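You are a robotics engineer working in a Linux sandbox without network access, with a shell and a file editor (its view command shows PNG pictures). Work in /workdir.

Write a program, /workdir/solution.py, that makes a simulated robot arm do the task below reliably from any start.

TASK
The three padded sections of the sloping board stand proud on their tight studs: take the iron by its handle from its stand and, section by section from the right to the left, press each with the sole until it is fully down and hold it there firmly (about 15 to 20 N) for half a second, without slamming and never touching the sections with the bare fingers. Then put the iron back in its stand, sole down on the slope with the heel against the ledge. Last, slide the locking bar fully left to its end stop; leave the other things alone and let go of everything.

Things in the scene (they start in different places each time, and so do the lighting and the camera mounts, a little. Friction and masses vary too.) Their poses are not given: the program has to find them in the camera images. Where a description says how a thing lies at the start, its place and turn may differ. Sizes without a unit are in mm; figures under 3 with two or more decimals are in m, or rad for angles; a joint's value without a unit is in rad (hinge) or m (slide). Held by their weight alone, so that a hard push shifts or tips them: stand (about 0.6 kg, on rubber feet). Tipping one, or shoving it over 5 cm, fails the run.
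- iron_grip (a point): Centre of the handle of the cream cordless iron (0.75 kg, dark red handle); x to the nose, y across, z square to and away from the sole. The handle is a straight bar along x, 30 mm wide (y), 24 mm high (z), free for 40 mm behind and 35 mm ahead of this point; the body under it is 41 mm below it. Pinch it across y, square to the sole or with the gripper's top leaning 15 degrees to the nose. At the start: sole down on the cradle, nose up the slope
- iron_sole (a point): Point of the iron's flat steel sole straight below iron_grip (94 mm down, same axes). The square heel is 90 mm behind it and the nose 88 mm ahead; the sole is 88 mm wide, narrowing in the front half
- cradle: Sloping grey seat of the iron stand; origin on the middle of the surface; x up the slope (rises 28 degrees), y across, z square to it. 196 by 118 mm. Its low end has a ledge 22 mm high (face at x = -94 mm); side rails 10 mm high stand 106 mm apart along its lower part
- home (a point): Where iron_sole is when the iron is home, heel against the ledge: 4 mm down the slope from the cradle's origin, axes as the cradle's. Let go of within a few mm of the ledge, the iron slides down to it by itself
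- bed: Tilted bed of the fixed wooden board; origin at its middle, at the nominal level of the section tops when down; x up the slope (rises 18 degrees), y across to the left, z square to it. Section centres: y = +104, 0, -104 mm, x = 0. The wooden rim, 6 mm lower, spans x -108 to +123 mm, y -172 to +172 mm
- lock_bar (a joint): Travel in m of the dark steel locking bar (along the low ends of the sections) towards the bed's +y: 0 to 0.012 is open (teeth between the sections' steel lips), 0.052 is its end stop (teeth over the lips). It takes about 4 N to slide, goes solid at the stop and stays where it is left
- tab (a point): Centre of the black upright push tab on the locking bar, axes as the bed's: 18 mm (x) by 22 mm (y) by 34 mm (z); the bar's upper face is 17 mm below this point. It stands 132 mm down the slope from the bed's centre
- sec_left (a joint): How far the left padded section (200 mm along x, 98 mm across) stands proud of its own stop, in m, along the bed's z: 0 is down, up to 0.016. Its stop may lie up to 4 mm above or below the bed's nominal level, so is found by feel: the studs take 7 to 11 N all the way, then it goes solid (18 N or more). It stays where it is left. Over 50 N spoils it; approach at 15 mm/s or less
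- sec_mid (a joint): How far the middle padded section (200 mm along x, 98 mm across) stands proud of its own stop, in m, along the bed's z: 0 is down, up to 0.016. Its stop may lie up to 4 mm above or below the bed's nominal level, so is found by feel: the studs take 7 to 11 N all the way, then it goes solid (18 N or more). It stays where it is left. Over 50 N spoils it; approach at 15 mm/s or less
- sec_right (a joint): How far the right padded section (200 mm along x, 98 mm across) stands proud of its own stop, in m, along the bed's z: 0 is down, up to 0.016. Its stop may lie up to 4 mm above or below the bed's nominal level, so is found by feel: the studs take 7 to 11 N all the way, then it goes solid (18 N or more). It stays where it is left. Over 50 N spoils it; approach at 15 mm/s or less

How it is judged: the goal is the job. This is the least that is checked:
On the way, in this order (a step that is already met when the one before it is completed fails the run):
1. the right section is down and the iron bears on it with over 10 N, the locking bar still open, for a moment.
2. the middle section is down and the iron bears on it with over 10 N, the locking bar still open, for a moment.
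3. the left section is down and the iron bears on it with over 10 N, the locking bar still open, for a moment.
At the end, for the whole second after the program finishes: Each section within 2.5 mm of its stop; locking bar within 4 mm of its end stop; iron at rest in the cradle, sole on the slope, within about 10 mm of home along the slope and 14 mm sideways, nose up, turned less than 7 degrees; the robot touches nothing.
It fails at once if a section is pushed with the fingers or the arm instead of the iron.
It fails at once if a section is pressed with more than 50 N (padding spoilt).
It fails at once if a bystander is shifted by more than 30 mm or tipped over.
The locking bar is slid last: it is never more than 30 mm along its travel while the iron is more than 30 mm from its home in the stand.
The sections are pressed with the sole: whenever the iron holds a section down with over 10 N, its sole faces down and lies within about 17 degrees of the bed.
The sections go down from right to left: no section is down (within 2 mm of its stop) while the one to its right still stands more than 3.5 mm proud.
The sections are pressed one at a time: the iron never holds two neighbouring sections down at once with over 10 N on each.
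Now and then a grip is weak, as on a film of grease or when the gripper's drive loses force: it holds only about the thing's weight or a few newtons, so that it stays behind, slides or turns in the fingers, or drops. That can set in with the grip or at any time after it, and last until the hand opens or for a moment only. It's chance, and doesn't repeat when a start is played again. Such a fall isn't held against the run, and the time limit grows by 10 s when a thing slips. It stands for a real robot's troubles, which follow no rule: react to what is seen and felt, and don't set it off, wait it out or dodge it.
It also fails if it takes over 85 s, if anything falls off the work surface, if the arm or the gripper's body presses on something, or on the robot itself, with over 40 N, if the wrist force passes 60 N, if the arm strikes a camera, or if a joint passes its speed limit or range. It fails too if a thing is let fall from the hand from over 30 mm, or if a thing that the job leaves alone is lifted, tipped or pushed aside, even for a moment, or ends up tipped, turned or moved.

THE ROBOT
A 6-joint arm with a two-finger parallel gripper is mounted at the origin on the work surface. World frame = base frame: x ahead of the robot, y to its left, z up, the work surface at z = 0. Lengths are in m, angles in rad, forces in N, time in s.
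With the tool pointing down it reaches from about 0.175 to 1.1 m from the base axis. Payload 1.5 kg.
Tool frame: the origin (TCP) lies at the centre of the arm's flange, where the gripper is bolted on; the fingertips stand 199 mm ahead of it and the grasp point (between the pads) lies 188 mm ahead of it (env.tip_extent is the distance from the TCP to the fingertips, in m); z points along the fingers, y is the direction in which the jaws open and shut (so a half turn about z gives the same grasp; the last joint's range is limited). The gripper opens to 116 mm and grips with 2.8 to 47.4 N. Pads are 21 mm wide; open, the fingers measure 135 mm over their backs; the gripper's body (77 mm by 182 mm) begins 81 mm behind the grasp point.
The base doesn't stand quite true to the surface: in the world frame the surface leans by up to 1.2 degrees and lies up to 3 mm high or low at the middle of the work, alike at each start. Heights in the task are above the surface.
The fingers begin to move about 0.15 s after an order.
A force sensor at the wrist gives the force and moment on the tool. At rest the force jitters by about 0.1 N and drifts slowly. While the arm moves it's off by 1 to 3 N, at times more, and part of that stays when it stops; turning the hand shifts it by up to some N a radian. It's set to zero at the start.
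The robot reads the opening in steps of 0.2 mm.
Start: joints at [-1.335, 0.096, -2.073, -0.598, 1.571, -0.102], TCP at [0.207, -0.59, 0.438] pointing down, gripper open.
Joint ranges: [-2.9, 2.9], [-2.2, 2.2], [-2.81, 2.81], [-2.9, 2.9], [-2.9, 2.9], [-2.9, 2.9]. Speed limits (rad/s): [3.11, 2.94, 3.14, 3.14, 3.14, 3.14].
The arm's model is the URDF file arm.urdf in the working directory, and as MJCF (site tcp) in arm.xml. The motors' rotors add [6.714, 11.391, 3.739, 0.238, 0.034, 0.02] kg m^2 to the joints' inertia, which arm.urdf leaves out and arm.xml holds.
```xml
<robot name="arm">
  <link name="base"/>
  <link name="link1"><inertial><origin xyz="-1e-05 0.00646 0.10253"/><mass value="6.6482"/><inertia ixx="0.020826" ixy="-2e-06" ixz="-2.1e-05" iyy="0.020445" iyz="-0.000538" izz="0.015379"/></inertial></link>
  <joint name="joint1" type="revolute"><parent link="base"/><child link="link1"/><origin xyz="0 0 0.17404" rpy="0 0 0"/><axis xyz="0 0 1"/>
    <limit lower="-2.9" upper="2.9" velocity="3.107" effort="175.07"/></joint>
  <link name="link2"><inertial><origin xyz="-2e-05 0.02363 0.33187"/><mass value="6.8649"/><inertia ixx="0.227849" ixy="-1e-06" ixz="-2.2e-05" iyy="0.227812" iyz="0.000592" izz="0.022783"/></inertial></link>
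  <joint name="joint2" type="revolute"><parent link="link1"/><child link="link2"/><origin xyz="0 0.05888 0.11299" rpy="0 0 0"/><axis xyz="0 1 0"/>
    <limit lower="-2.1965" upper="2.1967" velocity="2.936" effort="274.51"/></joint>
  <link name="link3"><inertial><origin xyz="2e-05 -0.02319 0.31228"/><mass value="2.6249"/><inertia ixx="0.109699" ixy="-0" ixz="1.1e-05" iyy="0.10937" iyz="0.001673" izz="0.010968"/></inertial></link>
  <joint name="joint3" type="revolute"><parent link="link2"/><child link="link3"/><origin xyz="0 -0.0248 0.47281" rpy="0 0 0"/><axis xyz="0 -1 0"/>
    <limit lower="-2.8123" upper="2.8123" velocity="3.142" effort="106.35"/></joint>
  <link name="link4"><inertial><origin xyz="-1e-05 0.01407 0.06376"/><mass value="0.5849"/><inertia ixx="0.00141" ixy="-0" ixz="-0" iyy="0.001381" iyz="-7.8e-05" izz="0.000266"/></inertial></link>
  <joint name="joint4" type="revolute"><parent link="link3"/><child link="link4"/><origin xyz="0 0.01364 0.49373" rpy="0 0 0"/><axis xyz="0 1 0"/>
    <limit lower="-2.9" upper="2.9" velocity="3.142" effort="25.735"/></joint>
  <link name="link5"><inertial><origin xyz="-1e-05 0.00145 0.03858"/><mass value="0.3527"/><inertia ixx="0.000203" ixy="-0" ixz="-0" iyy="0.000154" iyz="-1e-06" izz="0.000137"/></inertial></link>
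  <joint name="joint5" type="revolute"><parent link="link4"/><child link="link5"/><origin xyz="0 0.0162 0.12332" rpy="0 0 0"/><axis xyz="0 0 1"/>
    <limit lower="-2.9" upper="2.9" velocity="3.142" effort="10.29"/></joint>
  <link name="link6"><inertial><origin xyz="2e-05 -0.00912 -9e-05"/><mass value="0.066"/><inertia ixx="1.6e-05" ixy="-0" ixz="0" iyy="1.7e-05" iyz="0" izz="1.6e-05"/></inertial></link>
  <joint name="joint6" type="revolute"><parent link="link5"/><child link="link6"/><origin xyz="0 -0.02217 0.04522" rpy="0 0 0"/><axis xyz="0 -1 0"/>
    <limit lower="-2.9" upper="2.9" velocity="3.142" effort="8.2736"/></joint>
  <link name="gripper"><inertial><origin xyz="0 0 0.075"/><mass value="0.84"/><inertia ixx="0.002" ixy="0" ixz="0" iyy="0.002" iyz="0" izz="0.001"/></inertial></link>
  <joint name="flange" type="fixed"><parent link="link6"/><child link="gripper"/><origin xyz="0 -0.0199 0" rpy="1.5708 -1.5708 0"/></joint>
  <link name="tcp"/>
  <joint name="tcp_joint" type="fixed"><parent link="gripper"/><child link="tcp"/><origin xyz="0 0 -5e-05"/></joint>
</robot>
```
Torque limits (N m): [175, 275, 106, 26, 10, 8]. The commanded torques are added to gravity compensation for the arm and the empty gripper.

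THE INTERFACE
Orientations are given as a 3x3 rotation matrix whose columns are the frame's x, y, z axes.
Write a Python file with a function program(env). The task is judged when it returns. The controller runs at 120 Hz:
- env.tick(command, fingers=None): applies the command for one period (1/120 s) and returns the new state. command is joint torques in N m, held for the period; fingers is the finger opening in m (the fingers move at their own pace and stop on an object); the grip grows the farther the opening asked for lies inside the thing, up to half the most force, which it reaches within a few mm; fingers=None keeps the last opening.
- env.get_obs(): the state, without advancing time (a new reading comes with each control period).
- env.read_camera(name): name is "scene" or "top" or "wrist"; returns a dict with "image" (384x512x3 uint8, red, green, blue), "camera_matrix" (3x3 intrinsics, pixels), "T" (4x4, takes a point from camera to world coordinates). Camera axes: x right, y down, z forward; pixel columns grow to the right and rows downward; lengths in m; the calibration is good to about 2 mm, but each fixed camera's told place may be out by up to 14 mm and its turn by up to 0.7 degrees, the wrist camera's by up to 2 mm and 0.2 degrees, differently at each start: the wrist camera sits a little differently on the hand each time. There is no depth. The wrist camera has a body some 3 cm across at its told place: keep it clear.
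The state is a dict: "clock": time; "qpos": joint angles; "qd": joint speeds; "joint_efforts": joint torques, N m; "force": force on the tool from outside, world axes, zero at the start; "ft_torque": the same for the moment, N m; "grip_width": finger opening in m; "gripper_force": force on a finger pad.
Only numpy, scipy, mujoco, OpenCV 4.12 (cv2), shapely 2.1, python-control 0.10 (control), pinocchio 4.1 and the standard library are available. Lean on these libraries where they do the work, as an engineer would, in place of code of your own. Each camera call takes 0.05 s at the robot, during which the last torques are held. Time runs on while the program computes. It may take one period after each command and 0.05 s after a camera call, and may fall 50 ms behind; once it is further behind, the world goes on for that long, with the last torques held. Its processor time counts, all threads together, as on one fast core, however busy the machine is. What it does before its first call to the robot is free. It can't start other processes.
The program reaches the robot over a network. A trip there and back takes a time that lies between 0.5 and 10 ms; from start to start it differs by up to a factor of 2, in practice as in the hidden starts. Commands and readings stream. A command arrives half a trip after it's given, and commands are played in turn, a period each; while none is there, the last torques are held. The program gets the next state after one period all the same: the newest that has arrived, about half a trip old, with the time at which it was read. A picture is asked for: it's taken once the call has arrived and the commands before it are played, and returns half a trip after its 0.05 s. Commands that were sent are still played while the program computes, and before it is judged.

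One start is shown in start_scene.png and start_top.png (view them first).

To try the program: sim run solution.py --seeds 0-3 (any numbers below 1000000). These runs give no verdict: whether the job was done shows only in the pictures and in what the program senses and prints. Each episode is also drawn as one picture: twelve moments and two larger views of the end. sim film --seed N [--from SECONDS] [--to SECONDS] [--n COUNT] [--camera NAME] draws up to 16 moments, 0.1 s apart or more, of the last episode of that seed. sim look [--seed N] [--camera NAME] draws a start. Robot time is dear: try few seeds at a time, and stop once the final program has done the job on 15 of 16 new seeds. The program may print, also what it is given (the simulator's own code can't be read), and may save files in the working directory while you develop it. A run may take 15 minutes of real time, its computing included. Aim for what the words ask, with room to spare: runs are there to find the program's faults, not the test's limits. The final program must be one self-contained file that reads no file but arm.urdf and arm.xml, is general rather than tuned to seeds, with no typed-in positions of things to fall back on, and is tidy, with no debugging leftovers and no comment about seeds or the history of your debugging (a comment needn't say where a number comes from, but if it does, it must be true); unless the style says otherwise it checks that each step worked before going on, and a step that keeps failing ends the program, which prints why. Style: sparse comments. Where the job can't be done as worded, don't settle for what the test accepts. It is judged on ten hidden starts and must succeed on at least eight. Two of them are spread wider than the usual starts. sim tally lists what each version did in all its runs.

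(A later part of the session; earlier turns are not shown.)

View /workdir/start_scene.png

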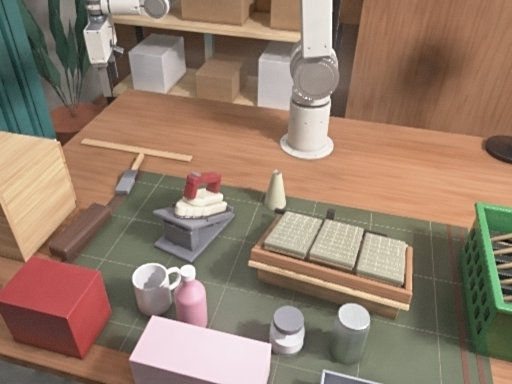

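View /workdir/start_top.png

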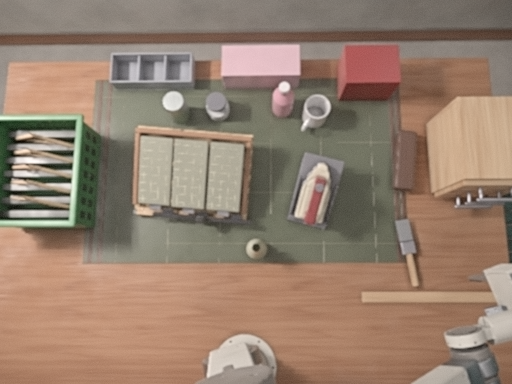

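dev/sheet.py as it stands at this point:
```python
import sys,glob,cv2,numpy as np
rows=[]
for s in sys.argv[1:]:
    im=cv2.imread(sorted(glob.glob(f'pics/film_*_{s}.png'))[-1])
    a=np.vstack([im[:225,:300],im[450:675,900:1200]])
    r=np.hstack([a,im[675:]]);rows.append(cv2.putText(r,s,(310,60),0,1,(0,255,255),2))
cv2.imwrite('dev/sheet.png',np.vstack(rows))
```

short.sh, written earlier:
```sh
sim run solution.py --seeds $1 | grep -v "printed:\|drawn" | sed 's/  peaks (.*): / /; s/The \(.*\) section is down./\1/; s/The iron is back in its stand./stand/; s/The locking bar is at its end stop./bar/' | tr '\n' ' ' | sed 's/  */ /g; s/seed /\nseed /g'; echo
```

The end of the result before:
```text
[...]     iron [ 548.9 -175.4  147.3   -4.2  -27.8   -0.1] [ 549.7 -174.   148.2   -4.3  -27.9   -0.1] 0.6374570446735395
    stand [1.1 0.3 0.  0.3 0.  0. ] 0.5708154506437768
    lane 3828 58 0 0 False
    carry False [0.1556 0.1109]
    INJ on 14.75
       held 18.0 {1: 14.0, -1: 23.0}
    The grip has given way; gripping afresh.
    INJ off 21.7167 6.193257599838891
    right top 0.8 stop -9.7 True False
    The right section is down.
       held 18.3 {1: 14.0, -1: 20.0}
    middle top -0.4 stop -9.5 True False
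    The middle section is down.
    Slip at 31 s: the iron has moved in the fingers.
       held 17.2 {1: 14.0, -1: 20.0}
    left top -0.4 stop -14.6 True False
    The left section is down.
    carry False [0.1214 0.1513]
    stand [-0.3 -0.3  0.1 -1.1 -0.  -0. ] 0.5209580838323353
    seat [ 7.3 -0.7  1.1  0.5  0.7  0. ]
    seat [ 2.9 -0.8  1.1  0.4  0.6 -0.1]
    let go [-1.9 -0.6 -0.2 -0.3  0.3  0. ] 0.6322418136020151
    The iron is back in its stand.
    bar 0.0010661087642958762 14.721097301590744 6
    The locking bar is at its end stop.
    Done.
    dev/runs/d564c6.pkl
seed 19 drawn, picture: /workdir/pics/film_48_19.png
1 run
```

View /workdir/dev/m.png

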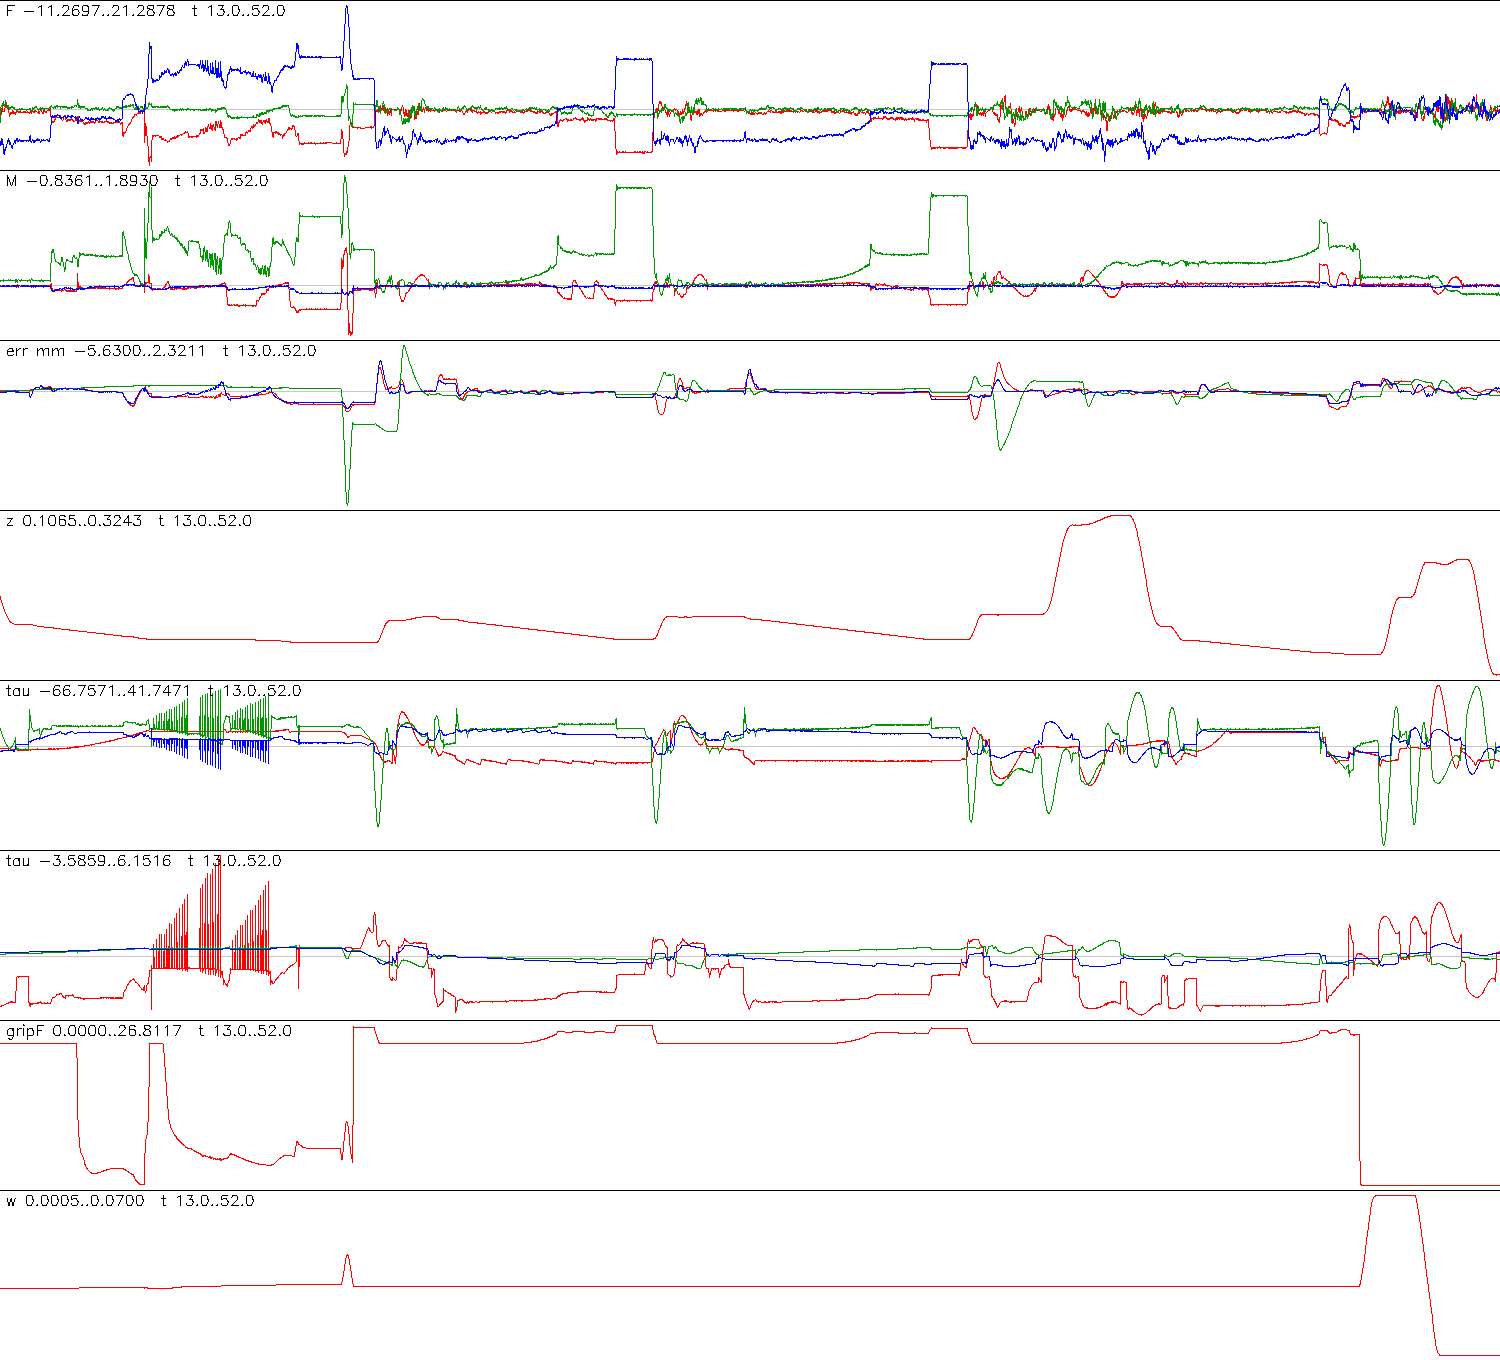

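```bash
cd /workdir && md5sum solution.py && sh dev/short.sh 4000-4003; python dev/sheet.py 4000 4001 4002 4003
```

View /workdir/dev/sheet.png

```text
625b7a1c81ba494394688c1a98a06080  solution.py

seed 4000: ran (48.57 s, 0.66 s of it while the program computed) {'wrist_N': 17.94, 'joint_speed': 0.55} right middle left stand bar Done. 
seed 4001: ran (45.83 s, 0.51 s of it while the program computed) {'wrist_N': 14.84, 'joint_speed': 0.55} right middle left stand bar Done. 
seed 4002: ran (45.08 s, 0.51 s of it while the program computed) {'wrist_N': 17.57, 'joint_speed': 0.55} right middle left stand bar Done. 
seed 4003: ran (50.07 s, 0.5 s of it while the program computed) {'wrist_N': 20.21, 'joint_speed': 0.55} Slip at 10 s: the iron has moved in the fingers. right middle left stand bar Done. 4 run
```

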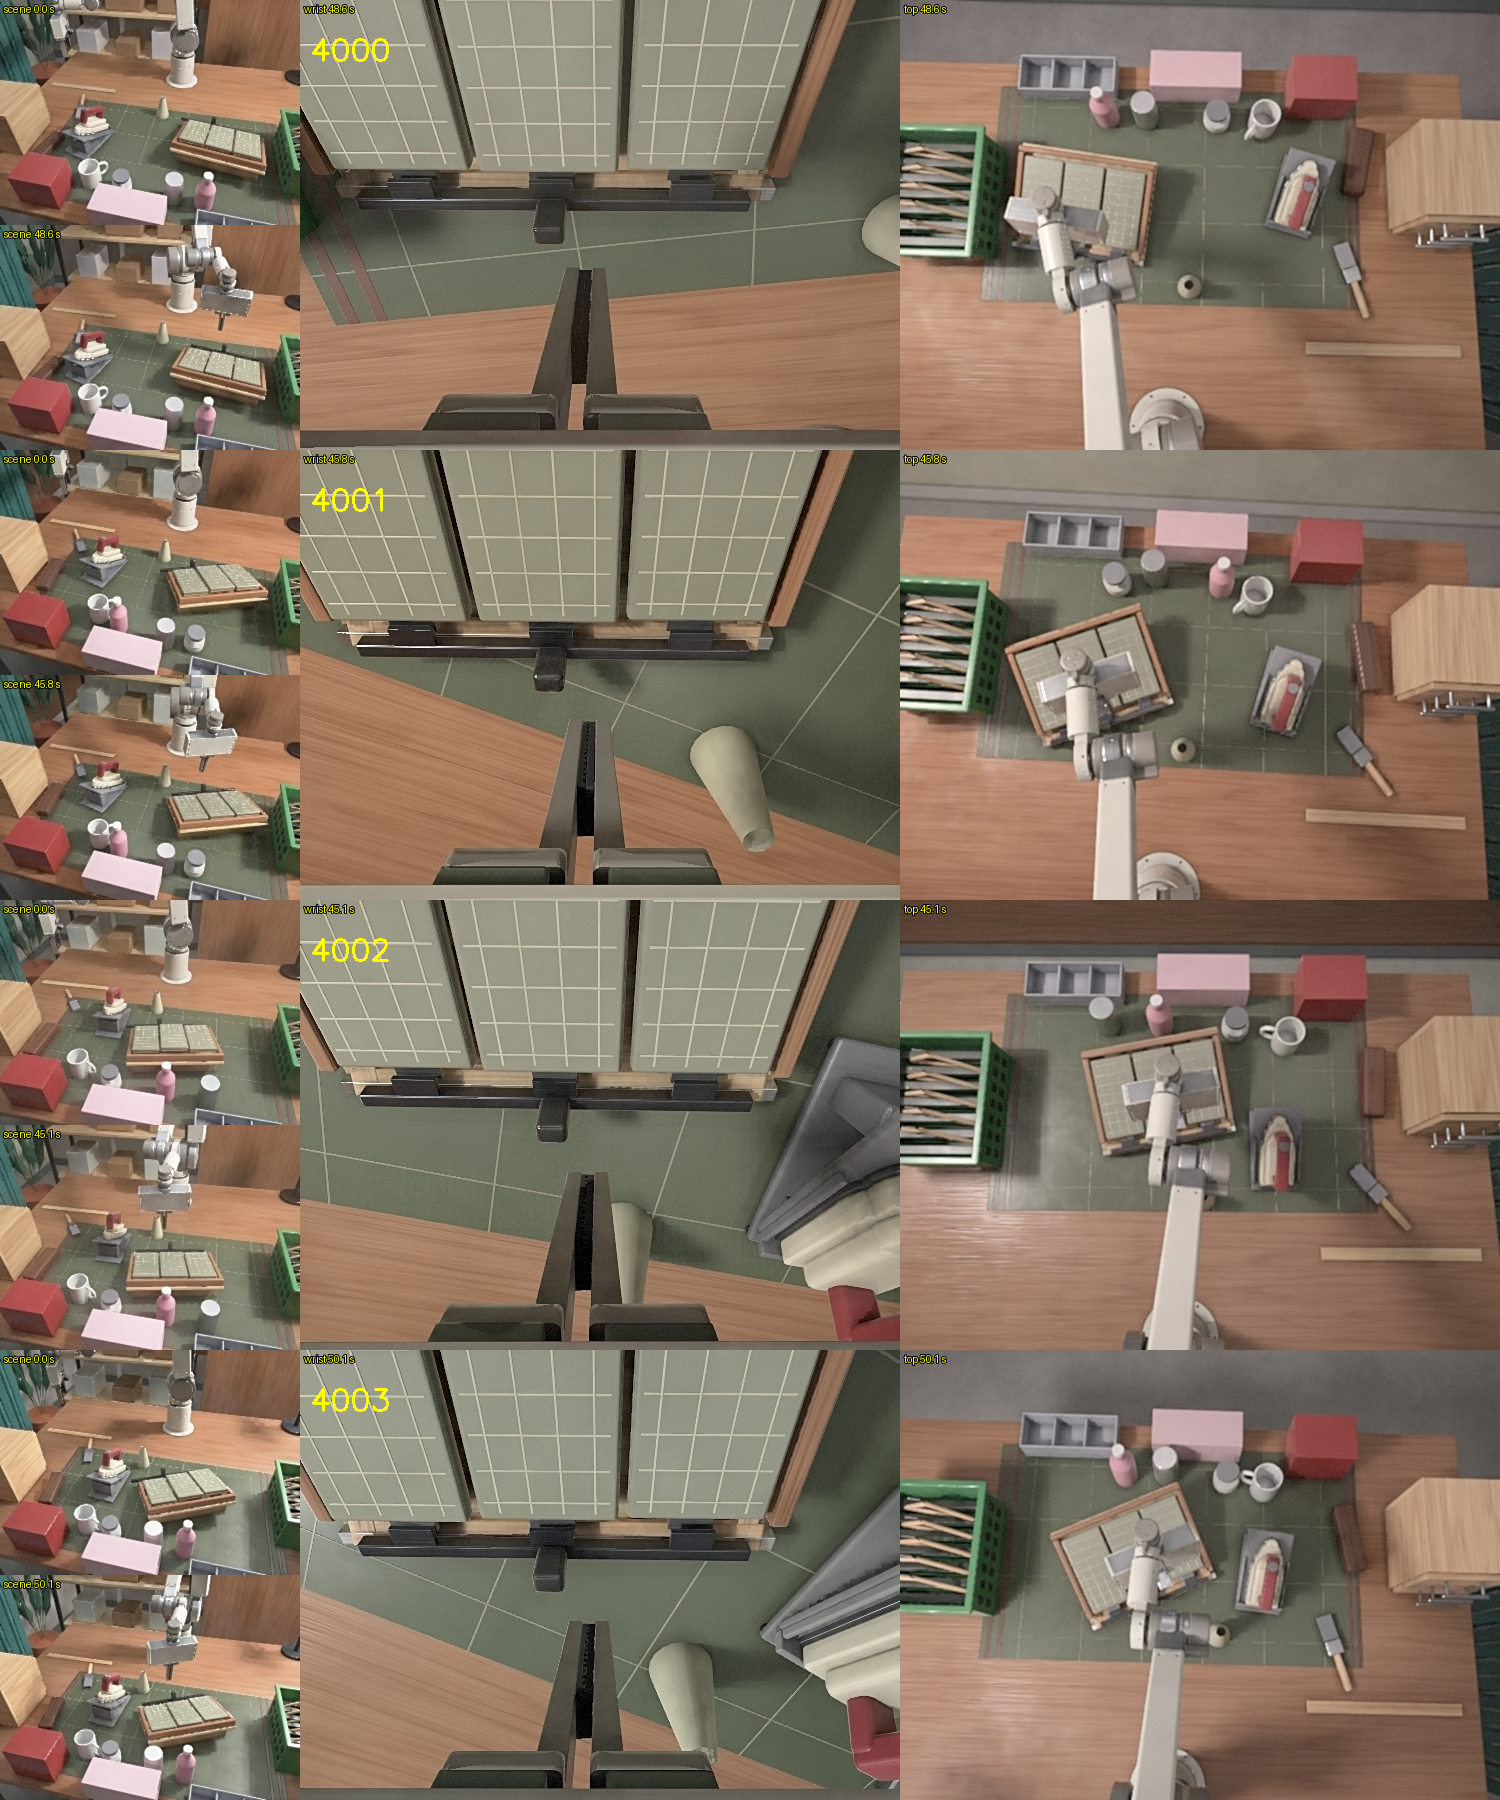

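```bash
cd /workdir && sh dev/short.sh 4004-4007; python dev/sheet.py 4004 4005 4006 4007
```

View /workdir/dev/sheet.png

```text

seed 4004: ran (47.93 s, 0.5 s of it while the program computed) {'wrist_N': 14.39, 'joint_speed': 0.55} right middle left stand bar Done. 
seed 4005: ran (45.07 s, 0.51 s of it while the program computed) {'wrist_N': 18.13, 'joint_speed': 0.55} right middle left stand bar Done. 
seed 4006: ran (45.71 s, 0.5 s of it while the program computed) {'wrist_N': 14.99, 'joint_speed': 0.55} right middle left stand bar Done. 
seed 4007: ran (44.88 s, 0.51 s of it while the program computed) {'wrist_N': 15.19, 'joint_speed': 0.55} right middle left stand bar Done. 4 run
```

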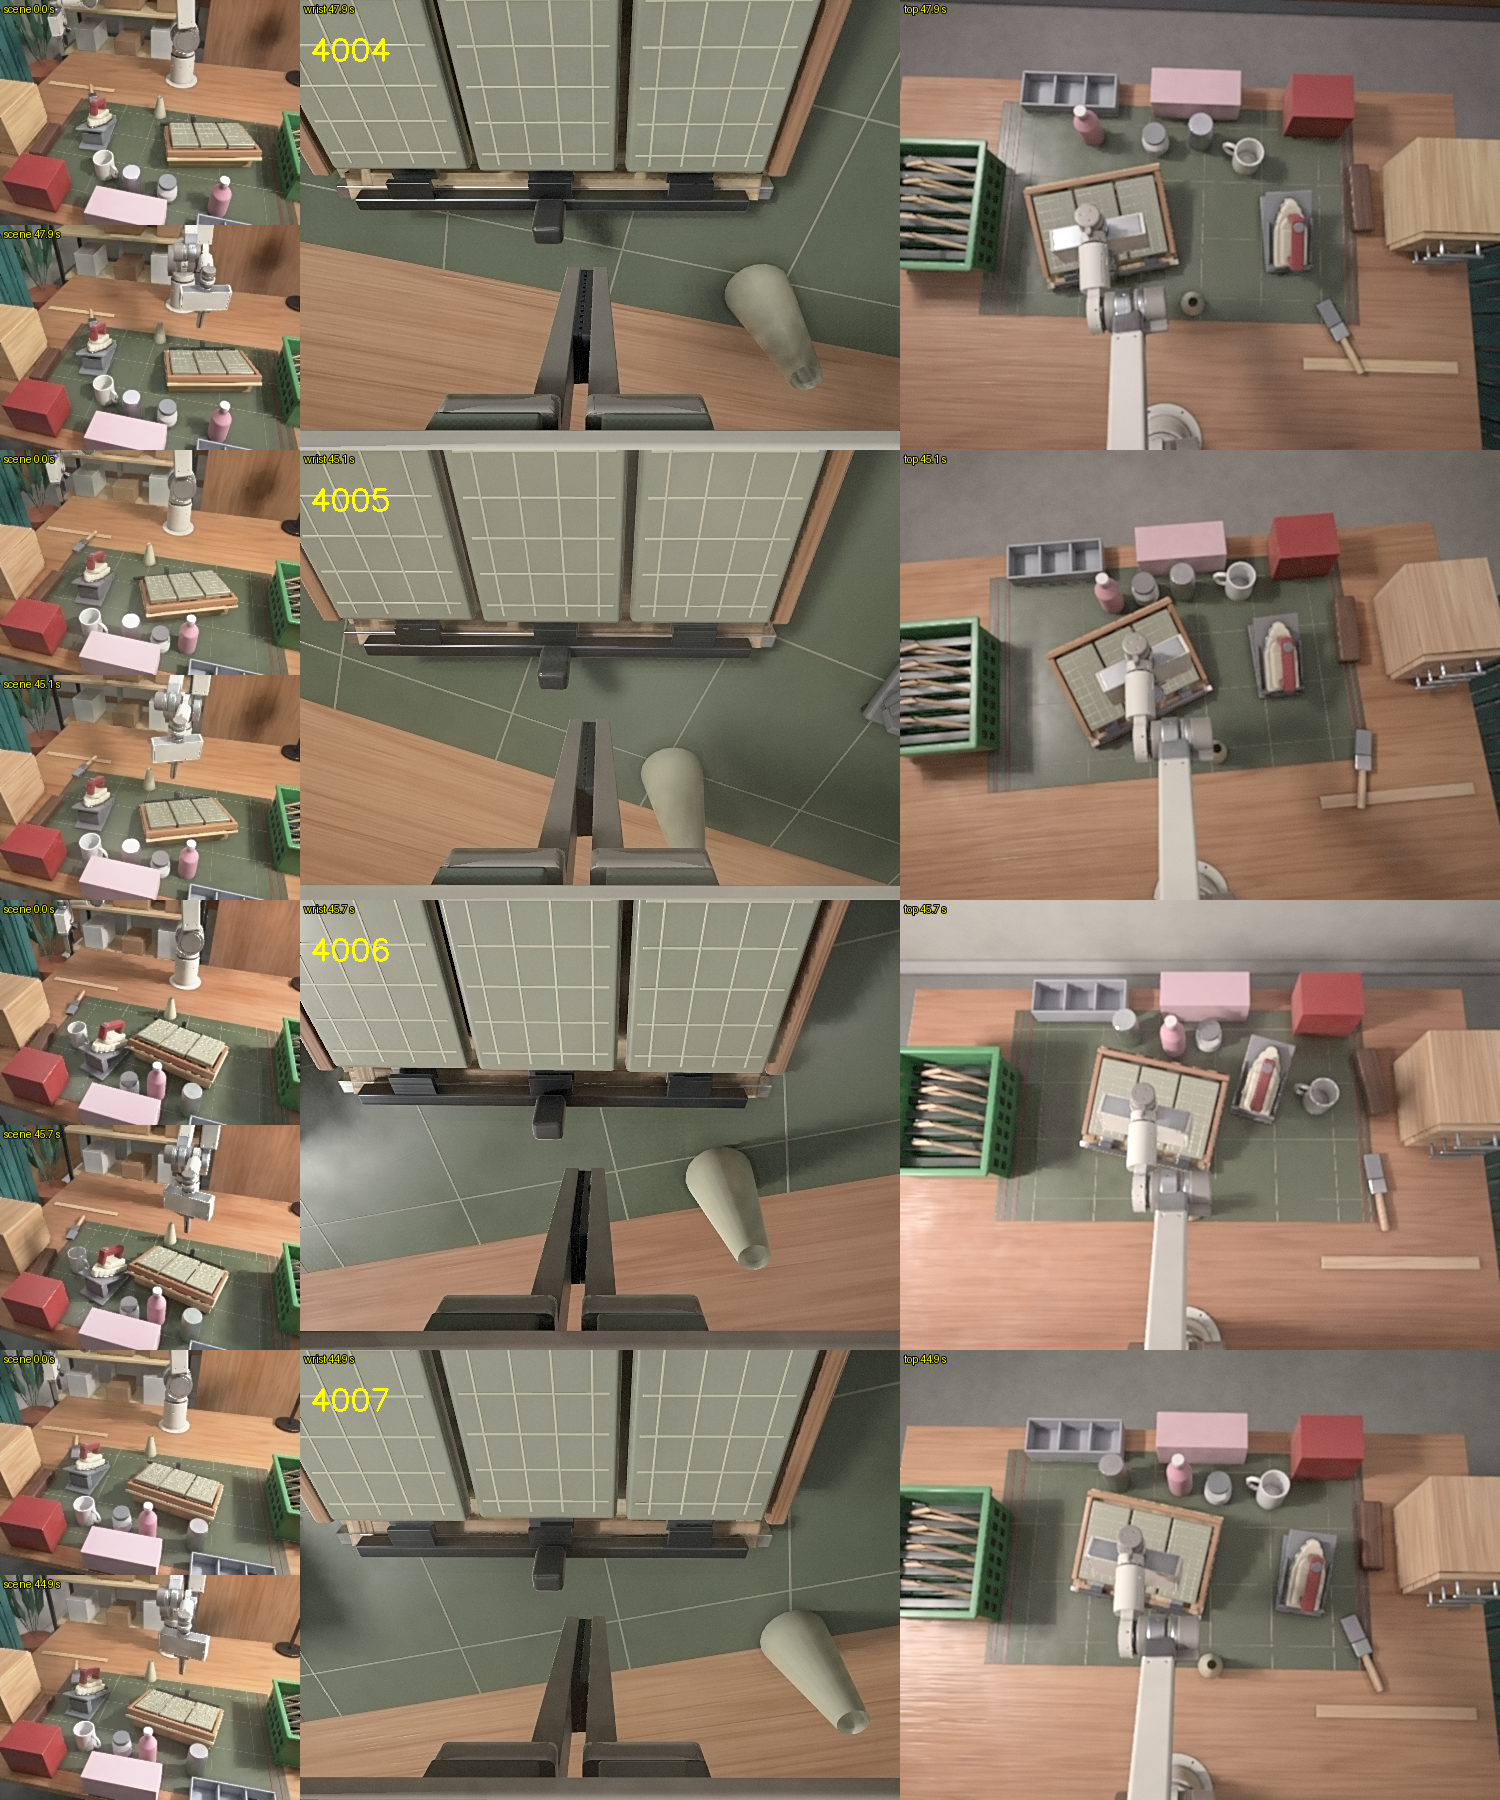

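```bash
cd /workdir && sh dev/short.sh 4008-4011; python dev/sheet.py 4008 4009 4010 4011
```

View /workdir/dev/sheet.png

```text

seed 4008: ran (49.04 s, 0.5 s of it while the program computed) {'wrist_N': 14.7, 'joint_speed': 0.55} right middle left stand bar Done. 
seed 4009: ran (46.05 s, 0.5 s of it while the program computed) {'wrist_N': 14.34, 'joint_speed': 0.55} right middle left stand bar Done. 
seed 4010: ran (45.29 s, 0.48 s of it while the program computed) {'wrist_N': 14.63, 'joint_speed': 0.55} right middle left stand bar Done. 
seed 4011: ran (47.13 s, 0.5 s of it while the program computed) {'wrist_N': 15.84, 'joint_speed': 0.55} right middle left stand bar Done. 4 run
```

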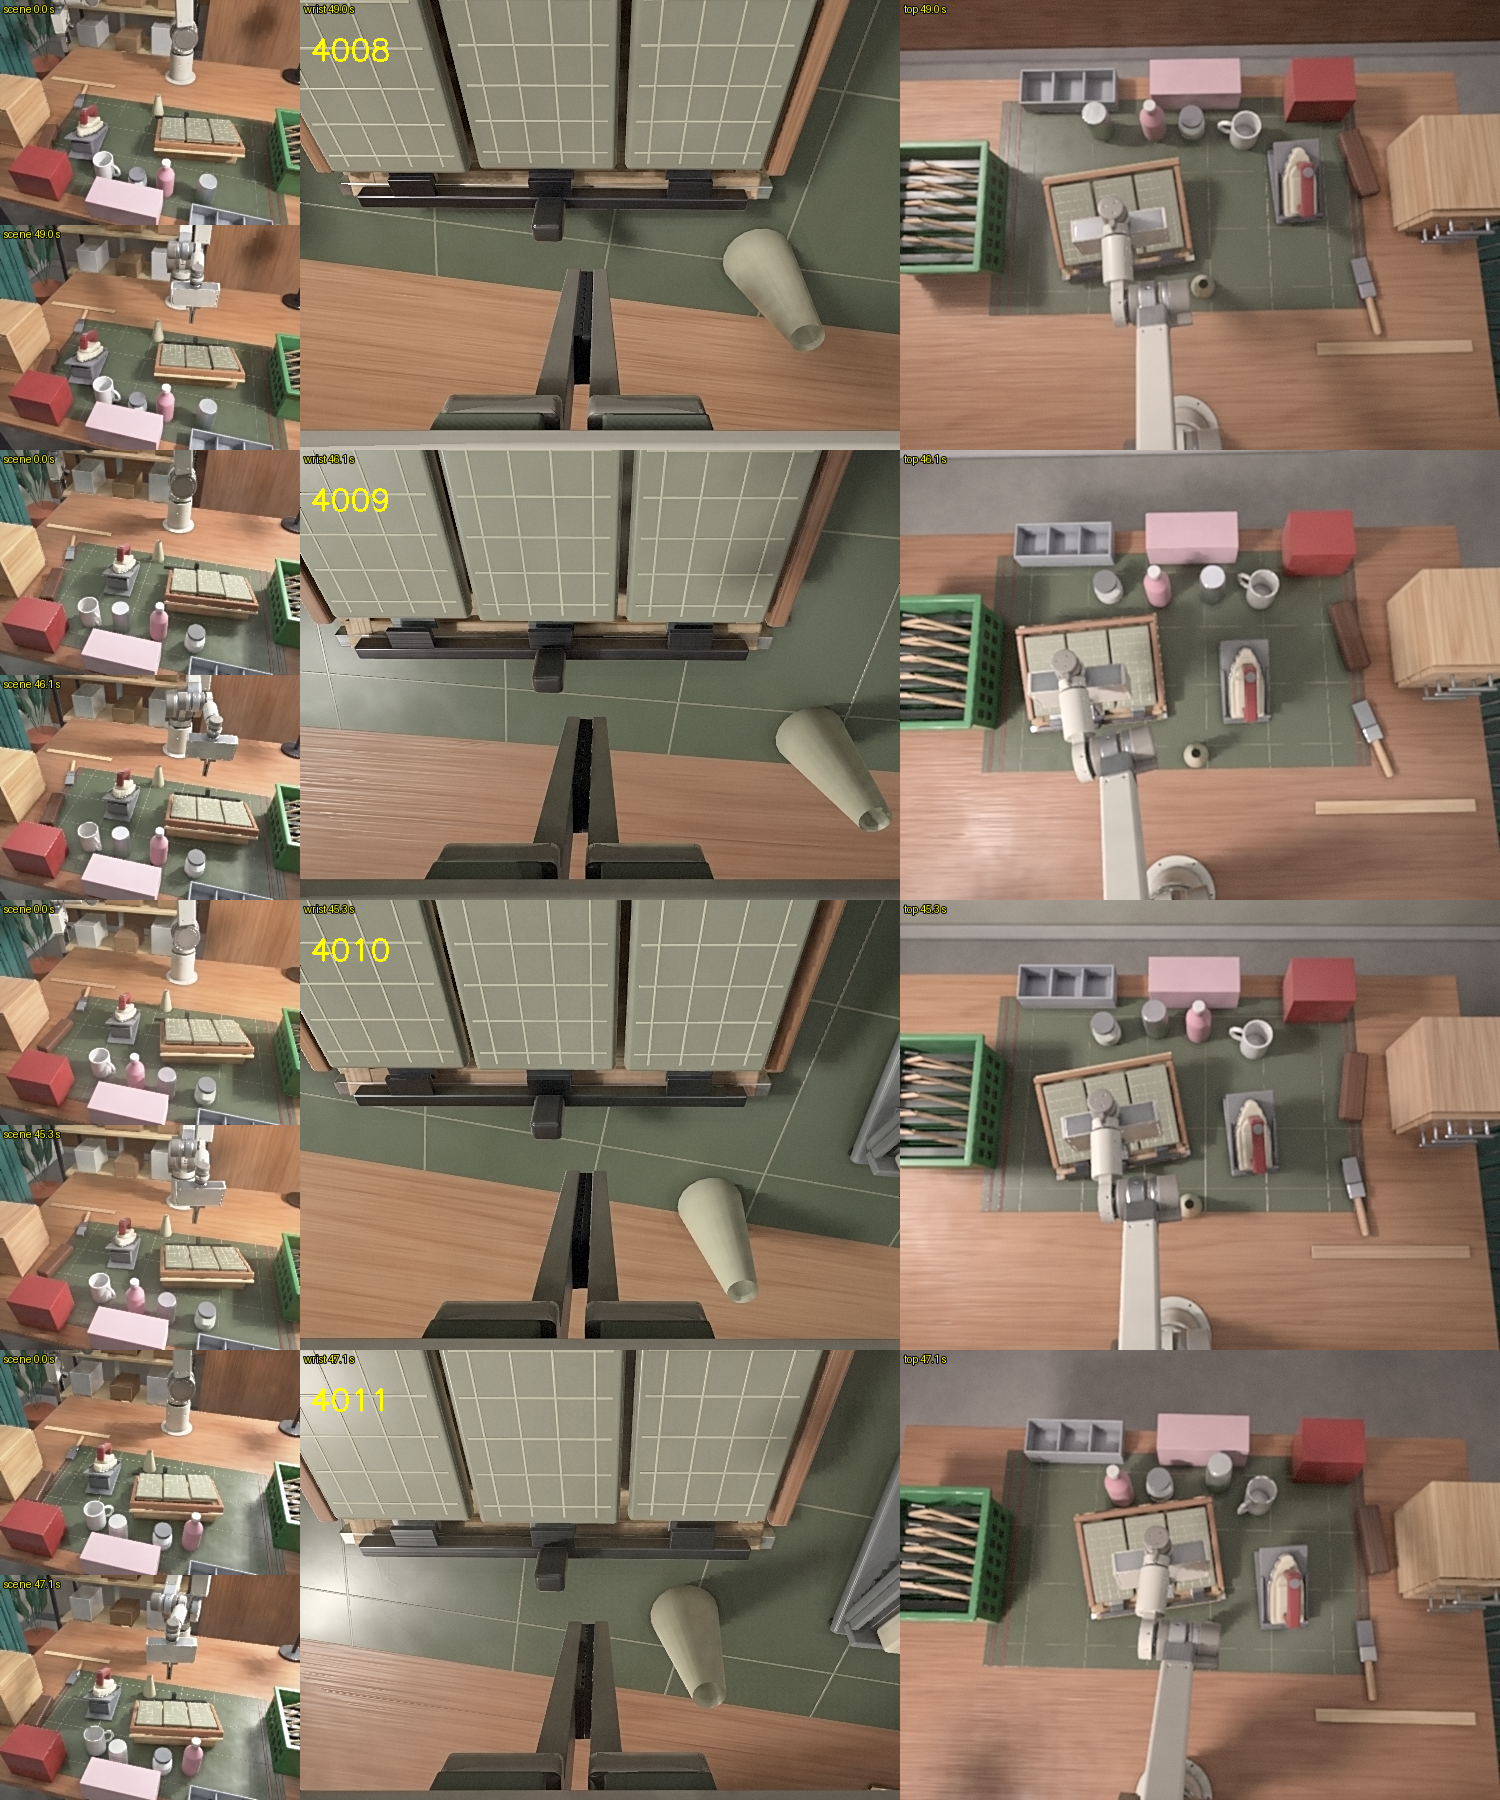

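```bash
cd /workdir && sh dev/short.sh 4012-4015; python dev/sheet.py 4012 4013 4014 4015; md5sum solution.py; sim tally | tail -25 | cut -c1-220
```

View /workdir/dev/sheet.png

```text

seed 4012: ran (60.39 s, 0.52 s of it while the program computed) {'wrist_N': 13.65, 'joint_speed': 0.55} Slip at 11 s: the iron has moved in the fingers. Slip at 21 s: the iron has moved in the fingers. right middle left stand bar Done. 
seed 4013: ran (44.58 s, 0.52 s of it while the program computed) {'wrist_N': 17.89, 'joint_speed': 0.55} right middle left stand bar Done. 
seed 4014: ran (42.62 s, 0.51 s of it while the program computed) {'wrist_N': 14.12, 'joint_speed': 0.55} right middle left stand bar Done. 
seed 4015: ran (46.85 s, 0.67 s of it while the program computed) {'wrist_N': 13.85, 'joint_speed': 0.54} right middle left stand bar Done. 4 run 
625b7a1c81ba494394688c1a98a06080  solution.py
versions 1-13: 25 runs
version 14, dev/logged.py: 1 runs, on seeds 117; peak wrist force 15 N, highest fall 0 mm, largest shift of a thing to be left alone 0 mm
version 15, dev/logged.py: 2 runs, on seeds 15-16; peak wrist force 15 N, highest fall 0 mm, largest shift of a thing to be left alone 0 mm
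version 16, dev/inj.py: 2 runs, on seeds 17-18; peak wrist force 14 N, highest fall 8 mm, largest shift of a thing to be left alone 0 mm
version 17, dev/inj.py: 1 runs, on seeds 18; peak wrist force 18 N, highest fall 8 mm, largest shift of a thing to be left alone 0 mm
version 18, solution.py: 4 runs, on seeds 2000-2003; peak wrist force 20 N, highest fall 0 mm, largest shift of a thing to be left alone 0 mm
version 19, dev/logged.py: 1 runs, on seeds 2000; peak wrist force 15 N, highest fall 0 mm, largest shift of a thing to be left alone 0 mm
version 20, solution.py: 8 runs, on seeds 3000-3007; peak wrist force 19 N, highest fall 0 mm, largest shift of a thing to be left alone 0 mm
version 21, dev/logged.py: 1 runs, on seeds 3005; peak wrist force 19 N, highest fall 0 mm, largest shift of a thing to be left alone 0 mm
version 22, solution.py: 1 runs, on seeds 3005; peak wrist force 20 N, highest fall 0 mm, largest shift of a thing to be left alone 0 mm
version 23, dev/inj.py: 1 runs, on seeds 19; peak wrist force 31 N, highest fall 0 mm, largest shift of a thing to be left alone 0 mm
version 24, dev/inj.py: 1 runs, on seeds 19; peak wrist force 21 N, highest fall 0 mm, largest shift of a thing to be left alone 0 mm
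version 25, solution.py as it stands: 16 runs, on seeds 4000-4015; peak wrist force 20 N, highest fall 0 mm, largest shift of a thing to be left alone 0 mm
```

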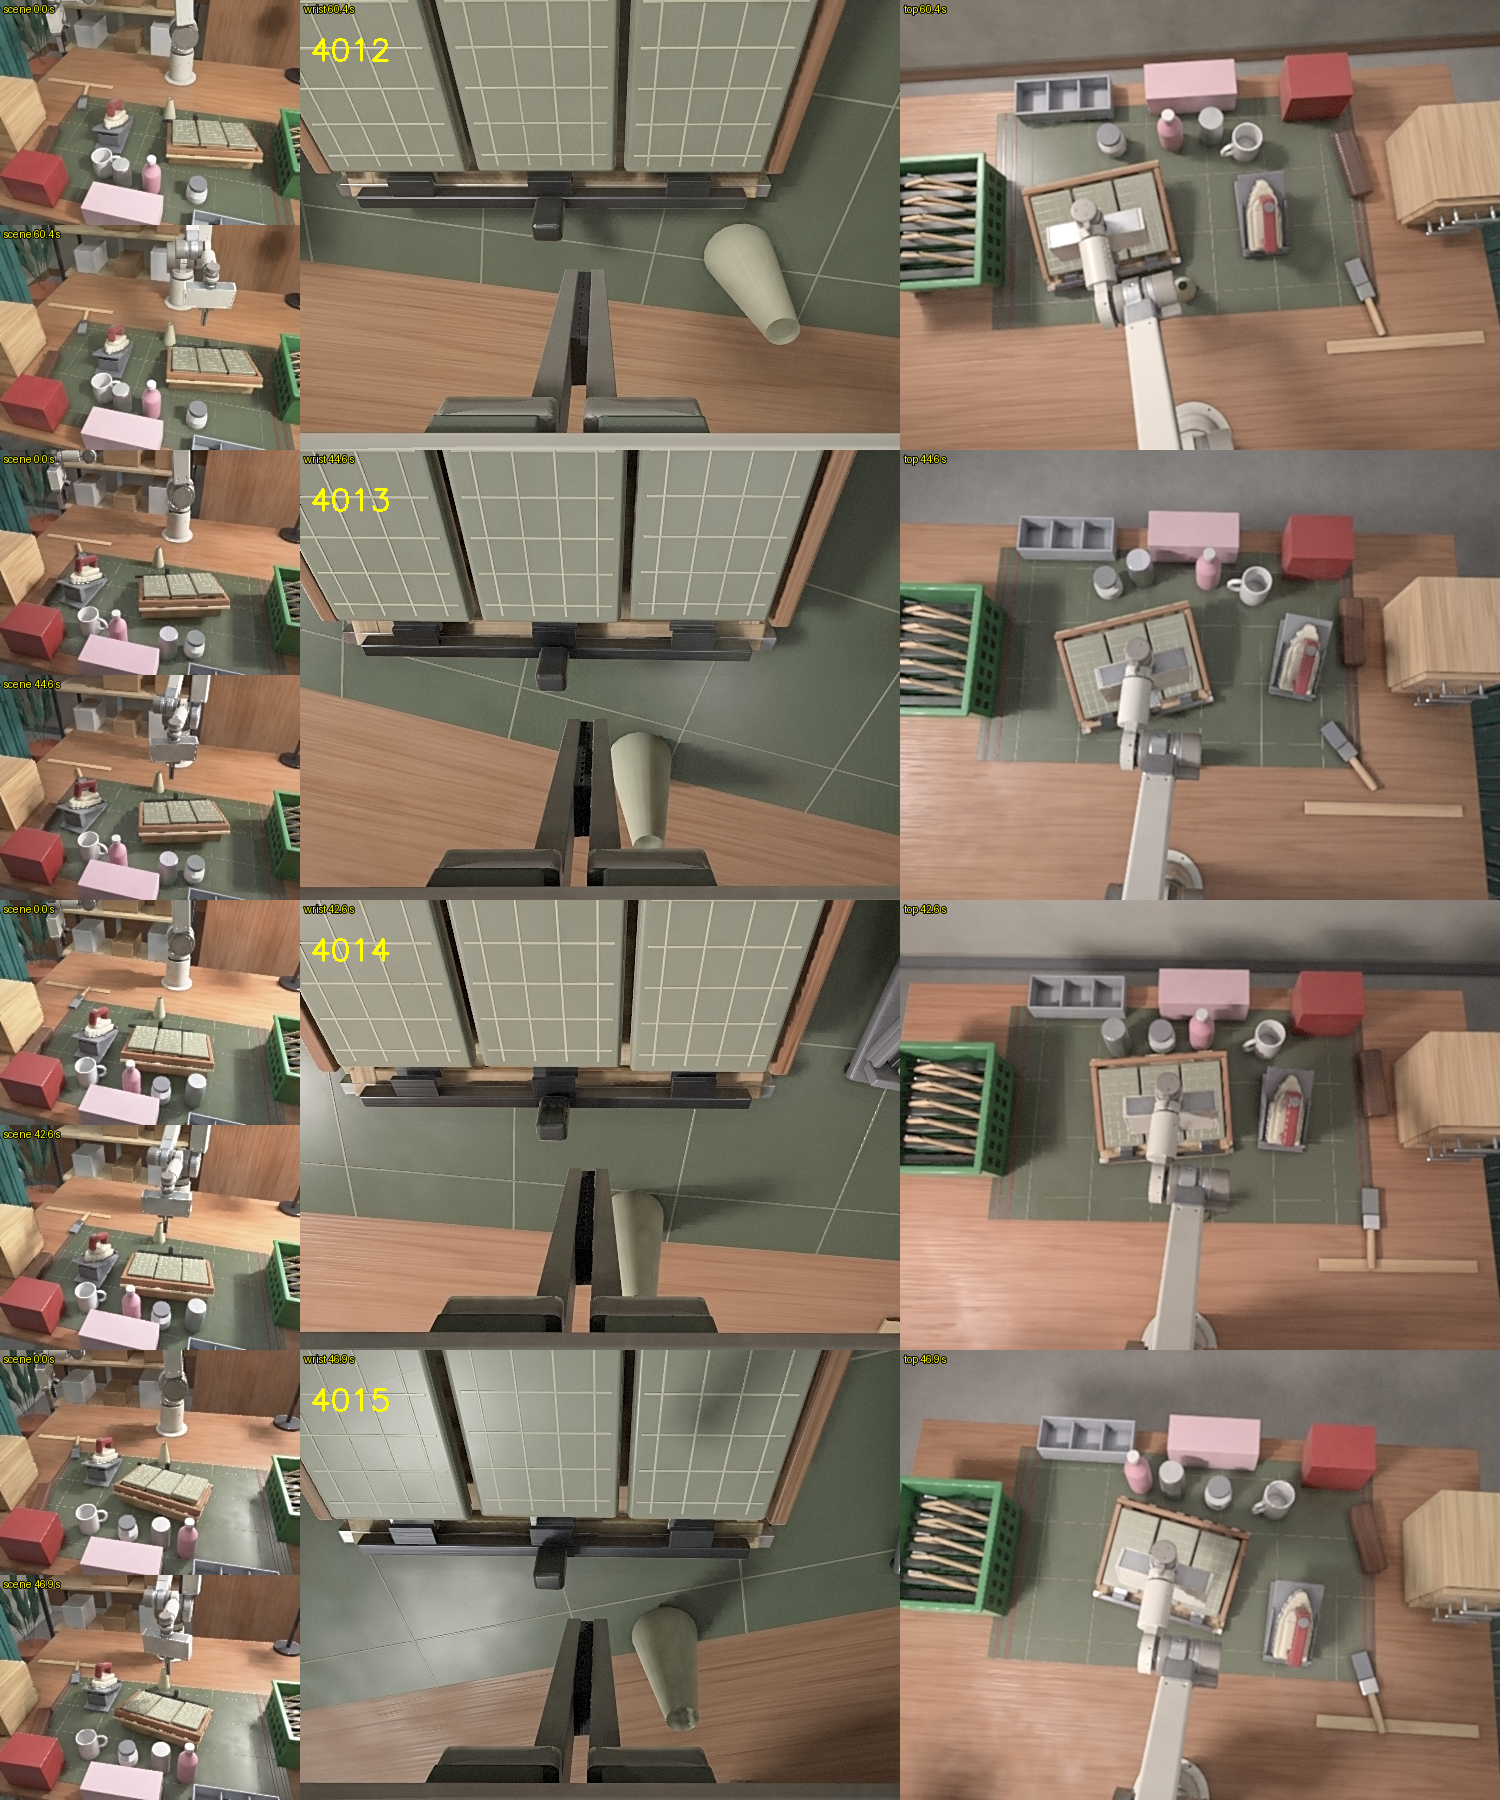

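```bash
cd /workdir && for a in "4012 9.6 11.7" "4012 19.2 21.3" "4003 9.0 10.4"; do set -- $a; sim film --seed $1 --from $2 --to $3 --n 8 --camera wrist; done; python - <<'E'
import cv2,glob,os,numpy as np
f=sorted(glob.glob('pics/part_*'),key=os.path.getmtime)[-3:];print(f)
cv2.imwrite('dev/m.png',np.vstack([cv2.imread(x) for x in f]))
E
grep -n "#D\|seed\|debug" solution.py; python - <<'E'
import ast,re
s=open('/workdir/solution.py').read();t=ast.parse(s)
names={n.name for n in ast.walk(t) if isinstance(n,(ast.FunctionDef,ast.ClassDef))}|{n.id for n in ast.walk(t) if isinstance(n,ast.Name) and isinstance(n.ctx,ast.Store)}|{(a.asname or a.name) for n in ast.walk(t) if isinstance(n,(ast.Import,ast.ImportFrom)) for a in n.names}
print([n for n in names if len(re.findall(r'\b'+n+r'\b',s))<2], len(s.splitlines()))
E
```

View /workdir/dev/m.png

```text
picture: /workdir/pics/part_6_4012.png
picture: /workdir/pics/part_7_4012.png
picture: /workdir/pics/part_8_4003.png
['pics/part_6_4012.png', 'pics/part_7_4012.png', 'pics/part_8_4003.png']
['program'] 1090
```

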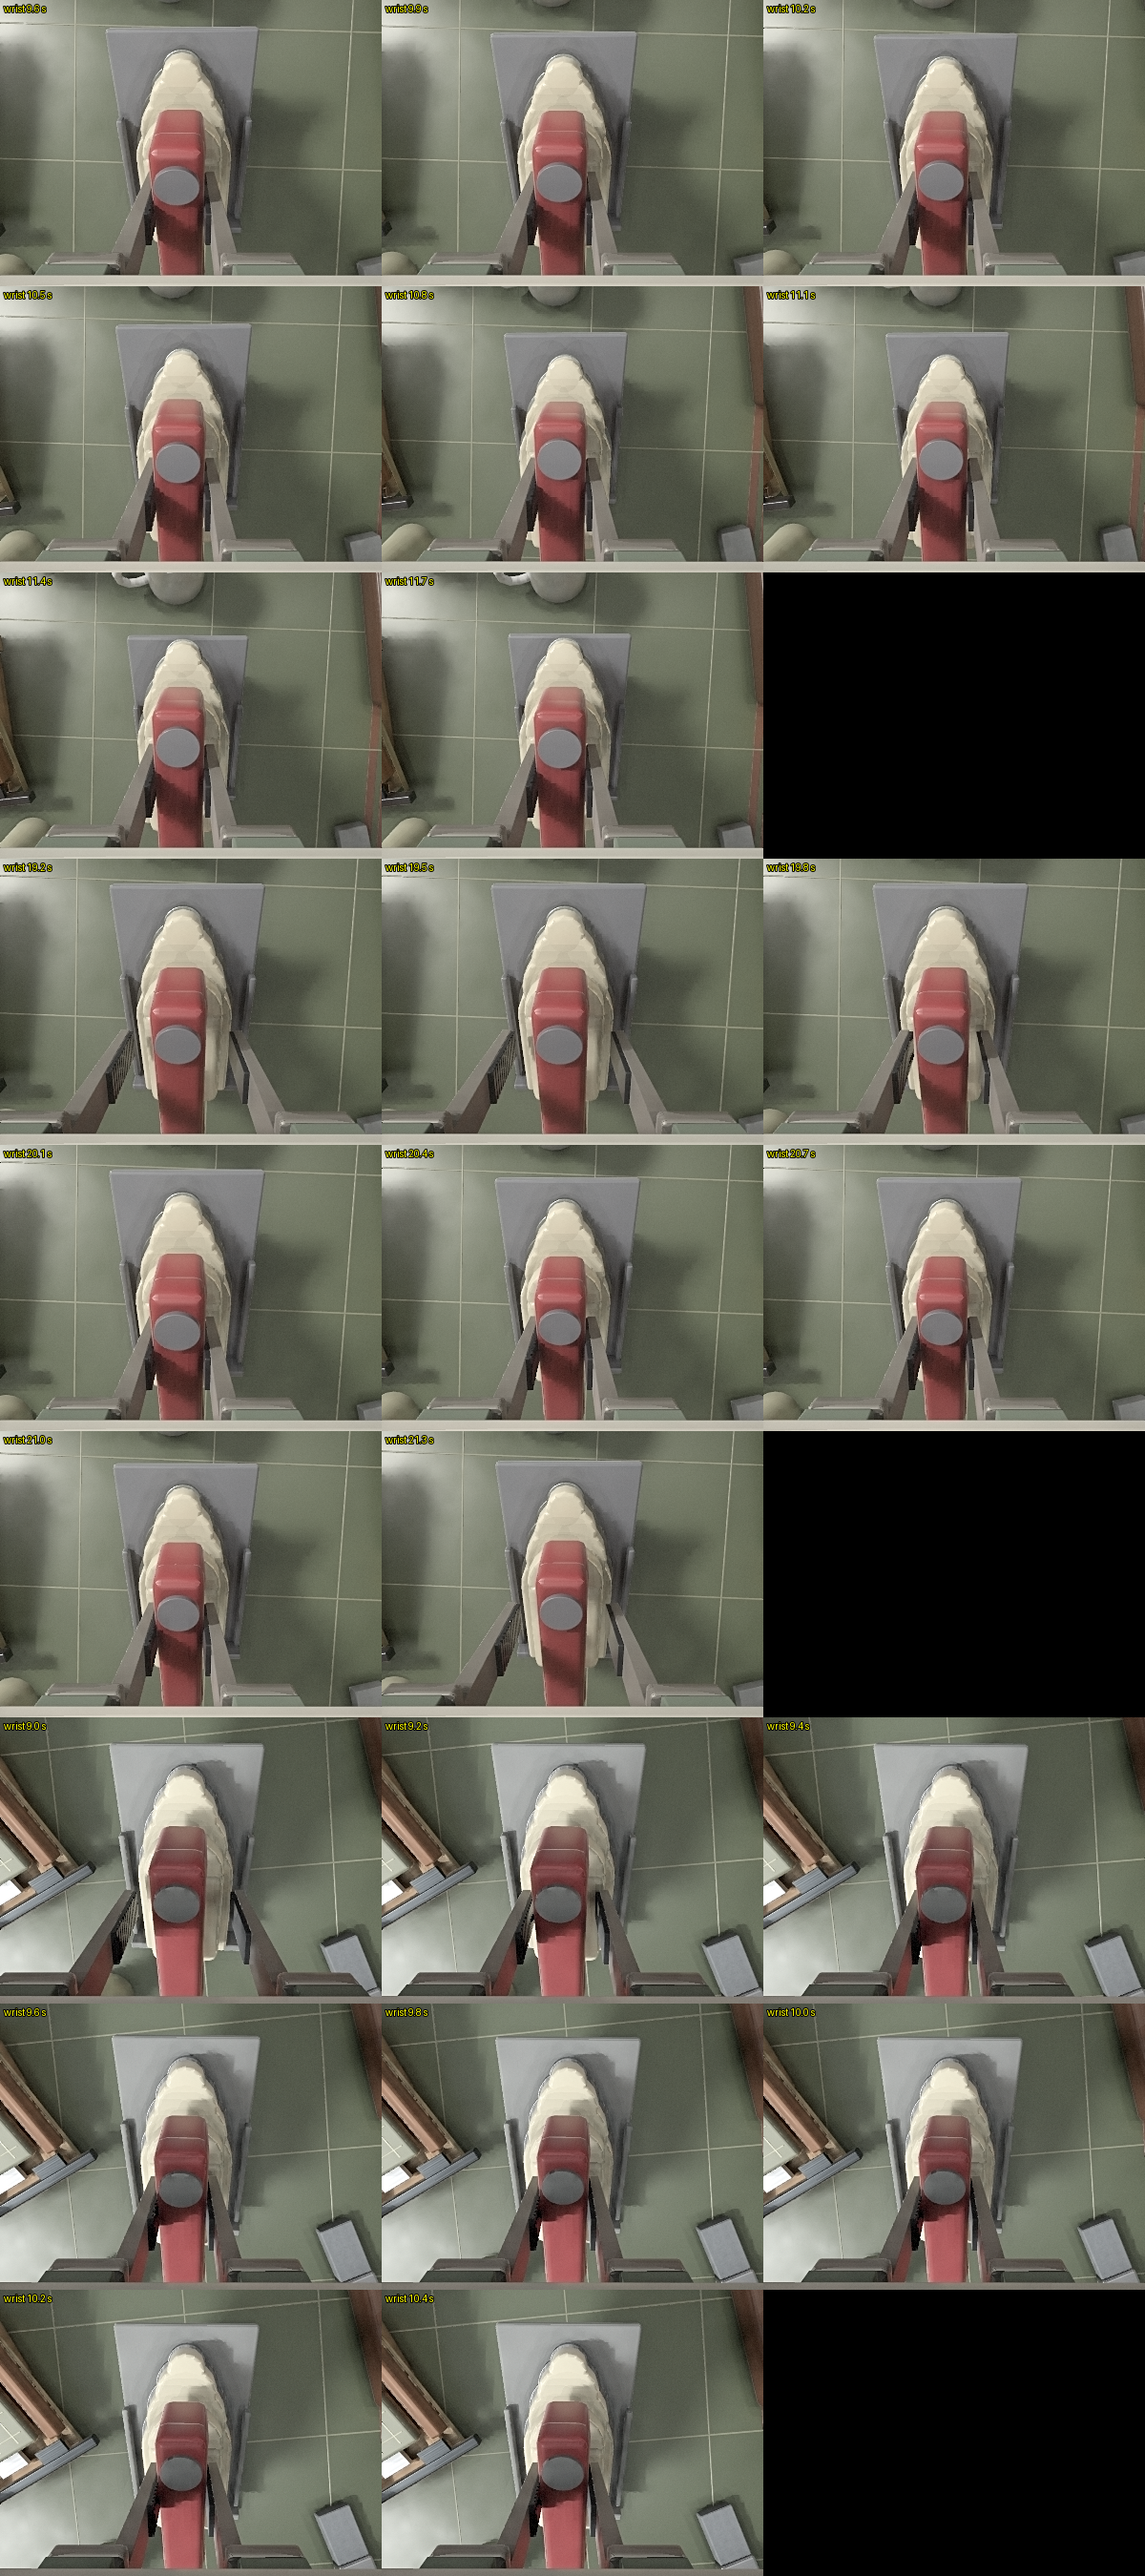

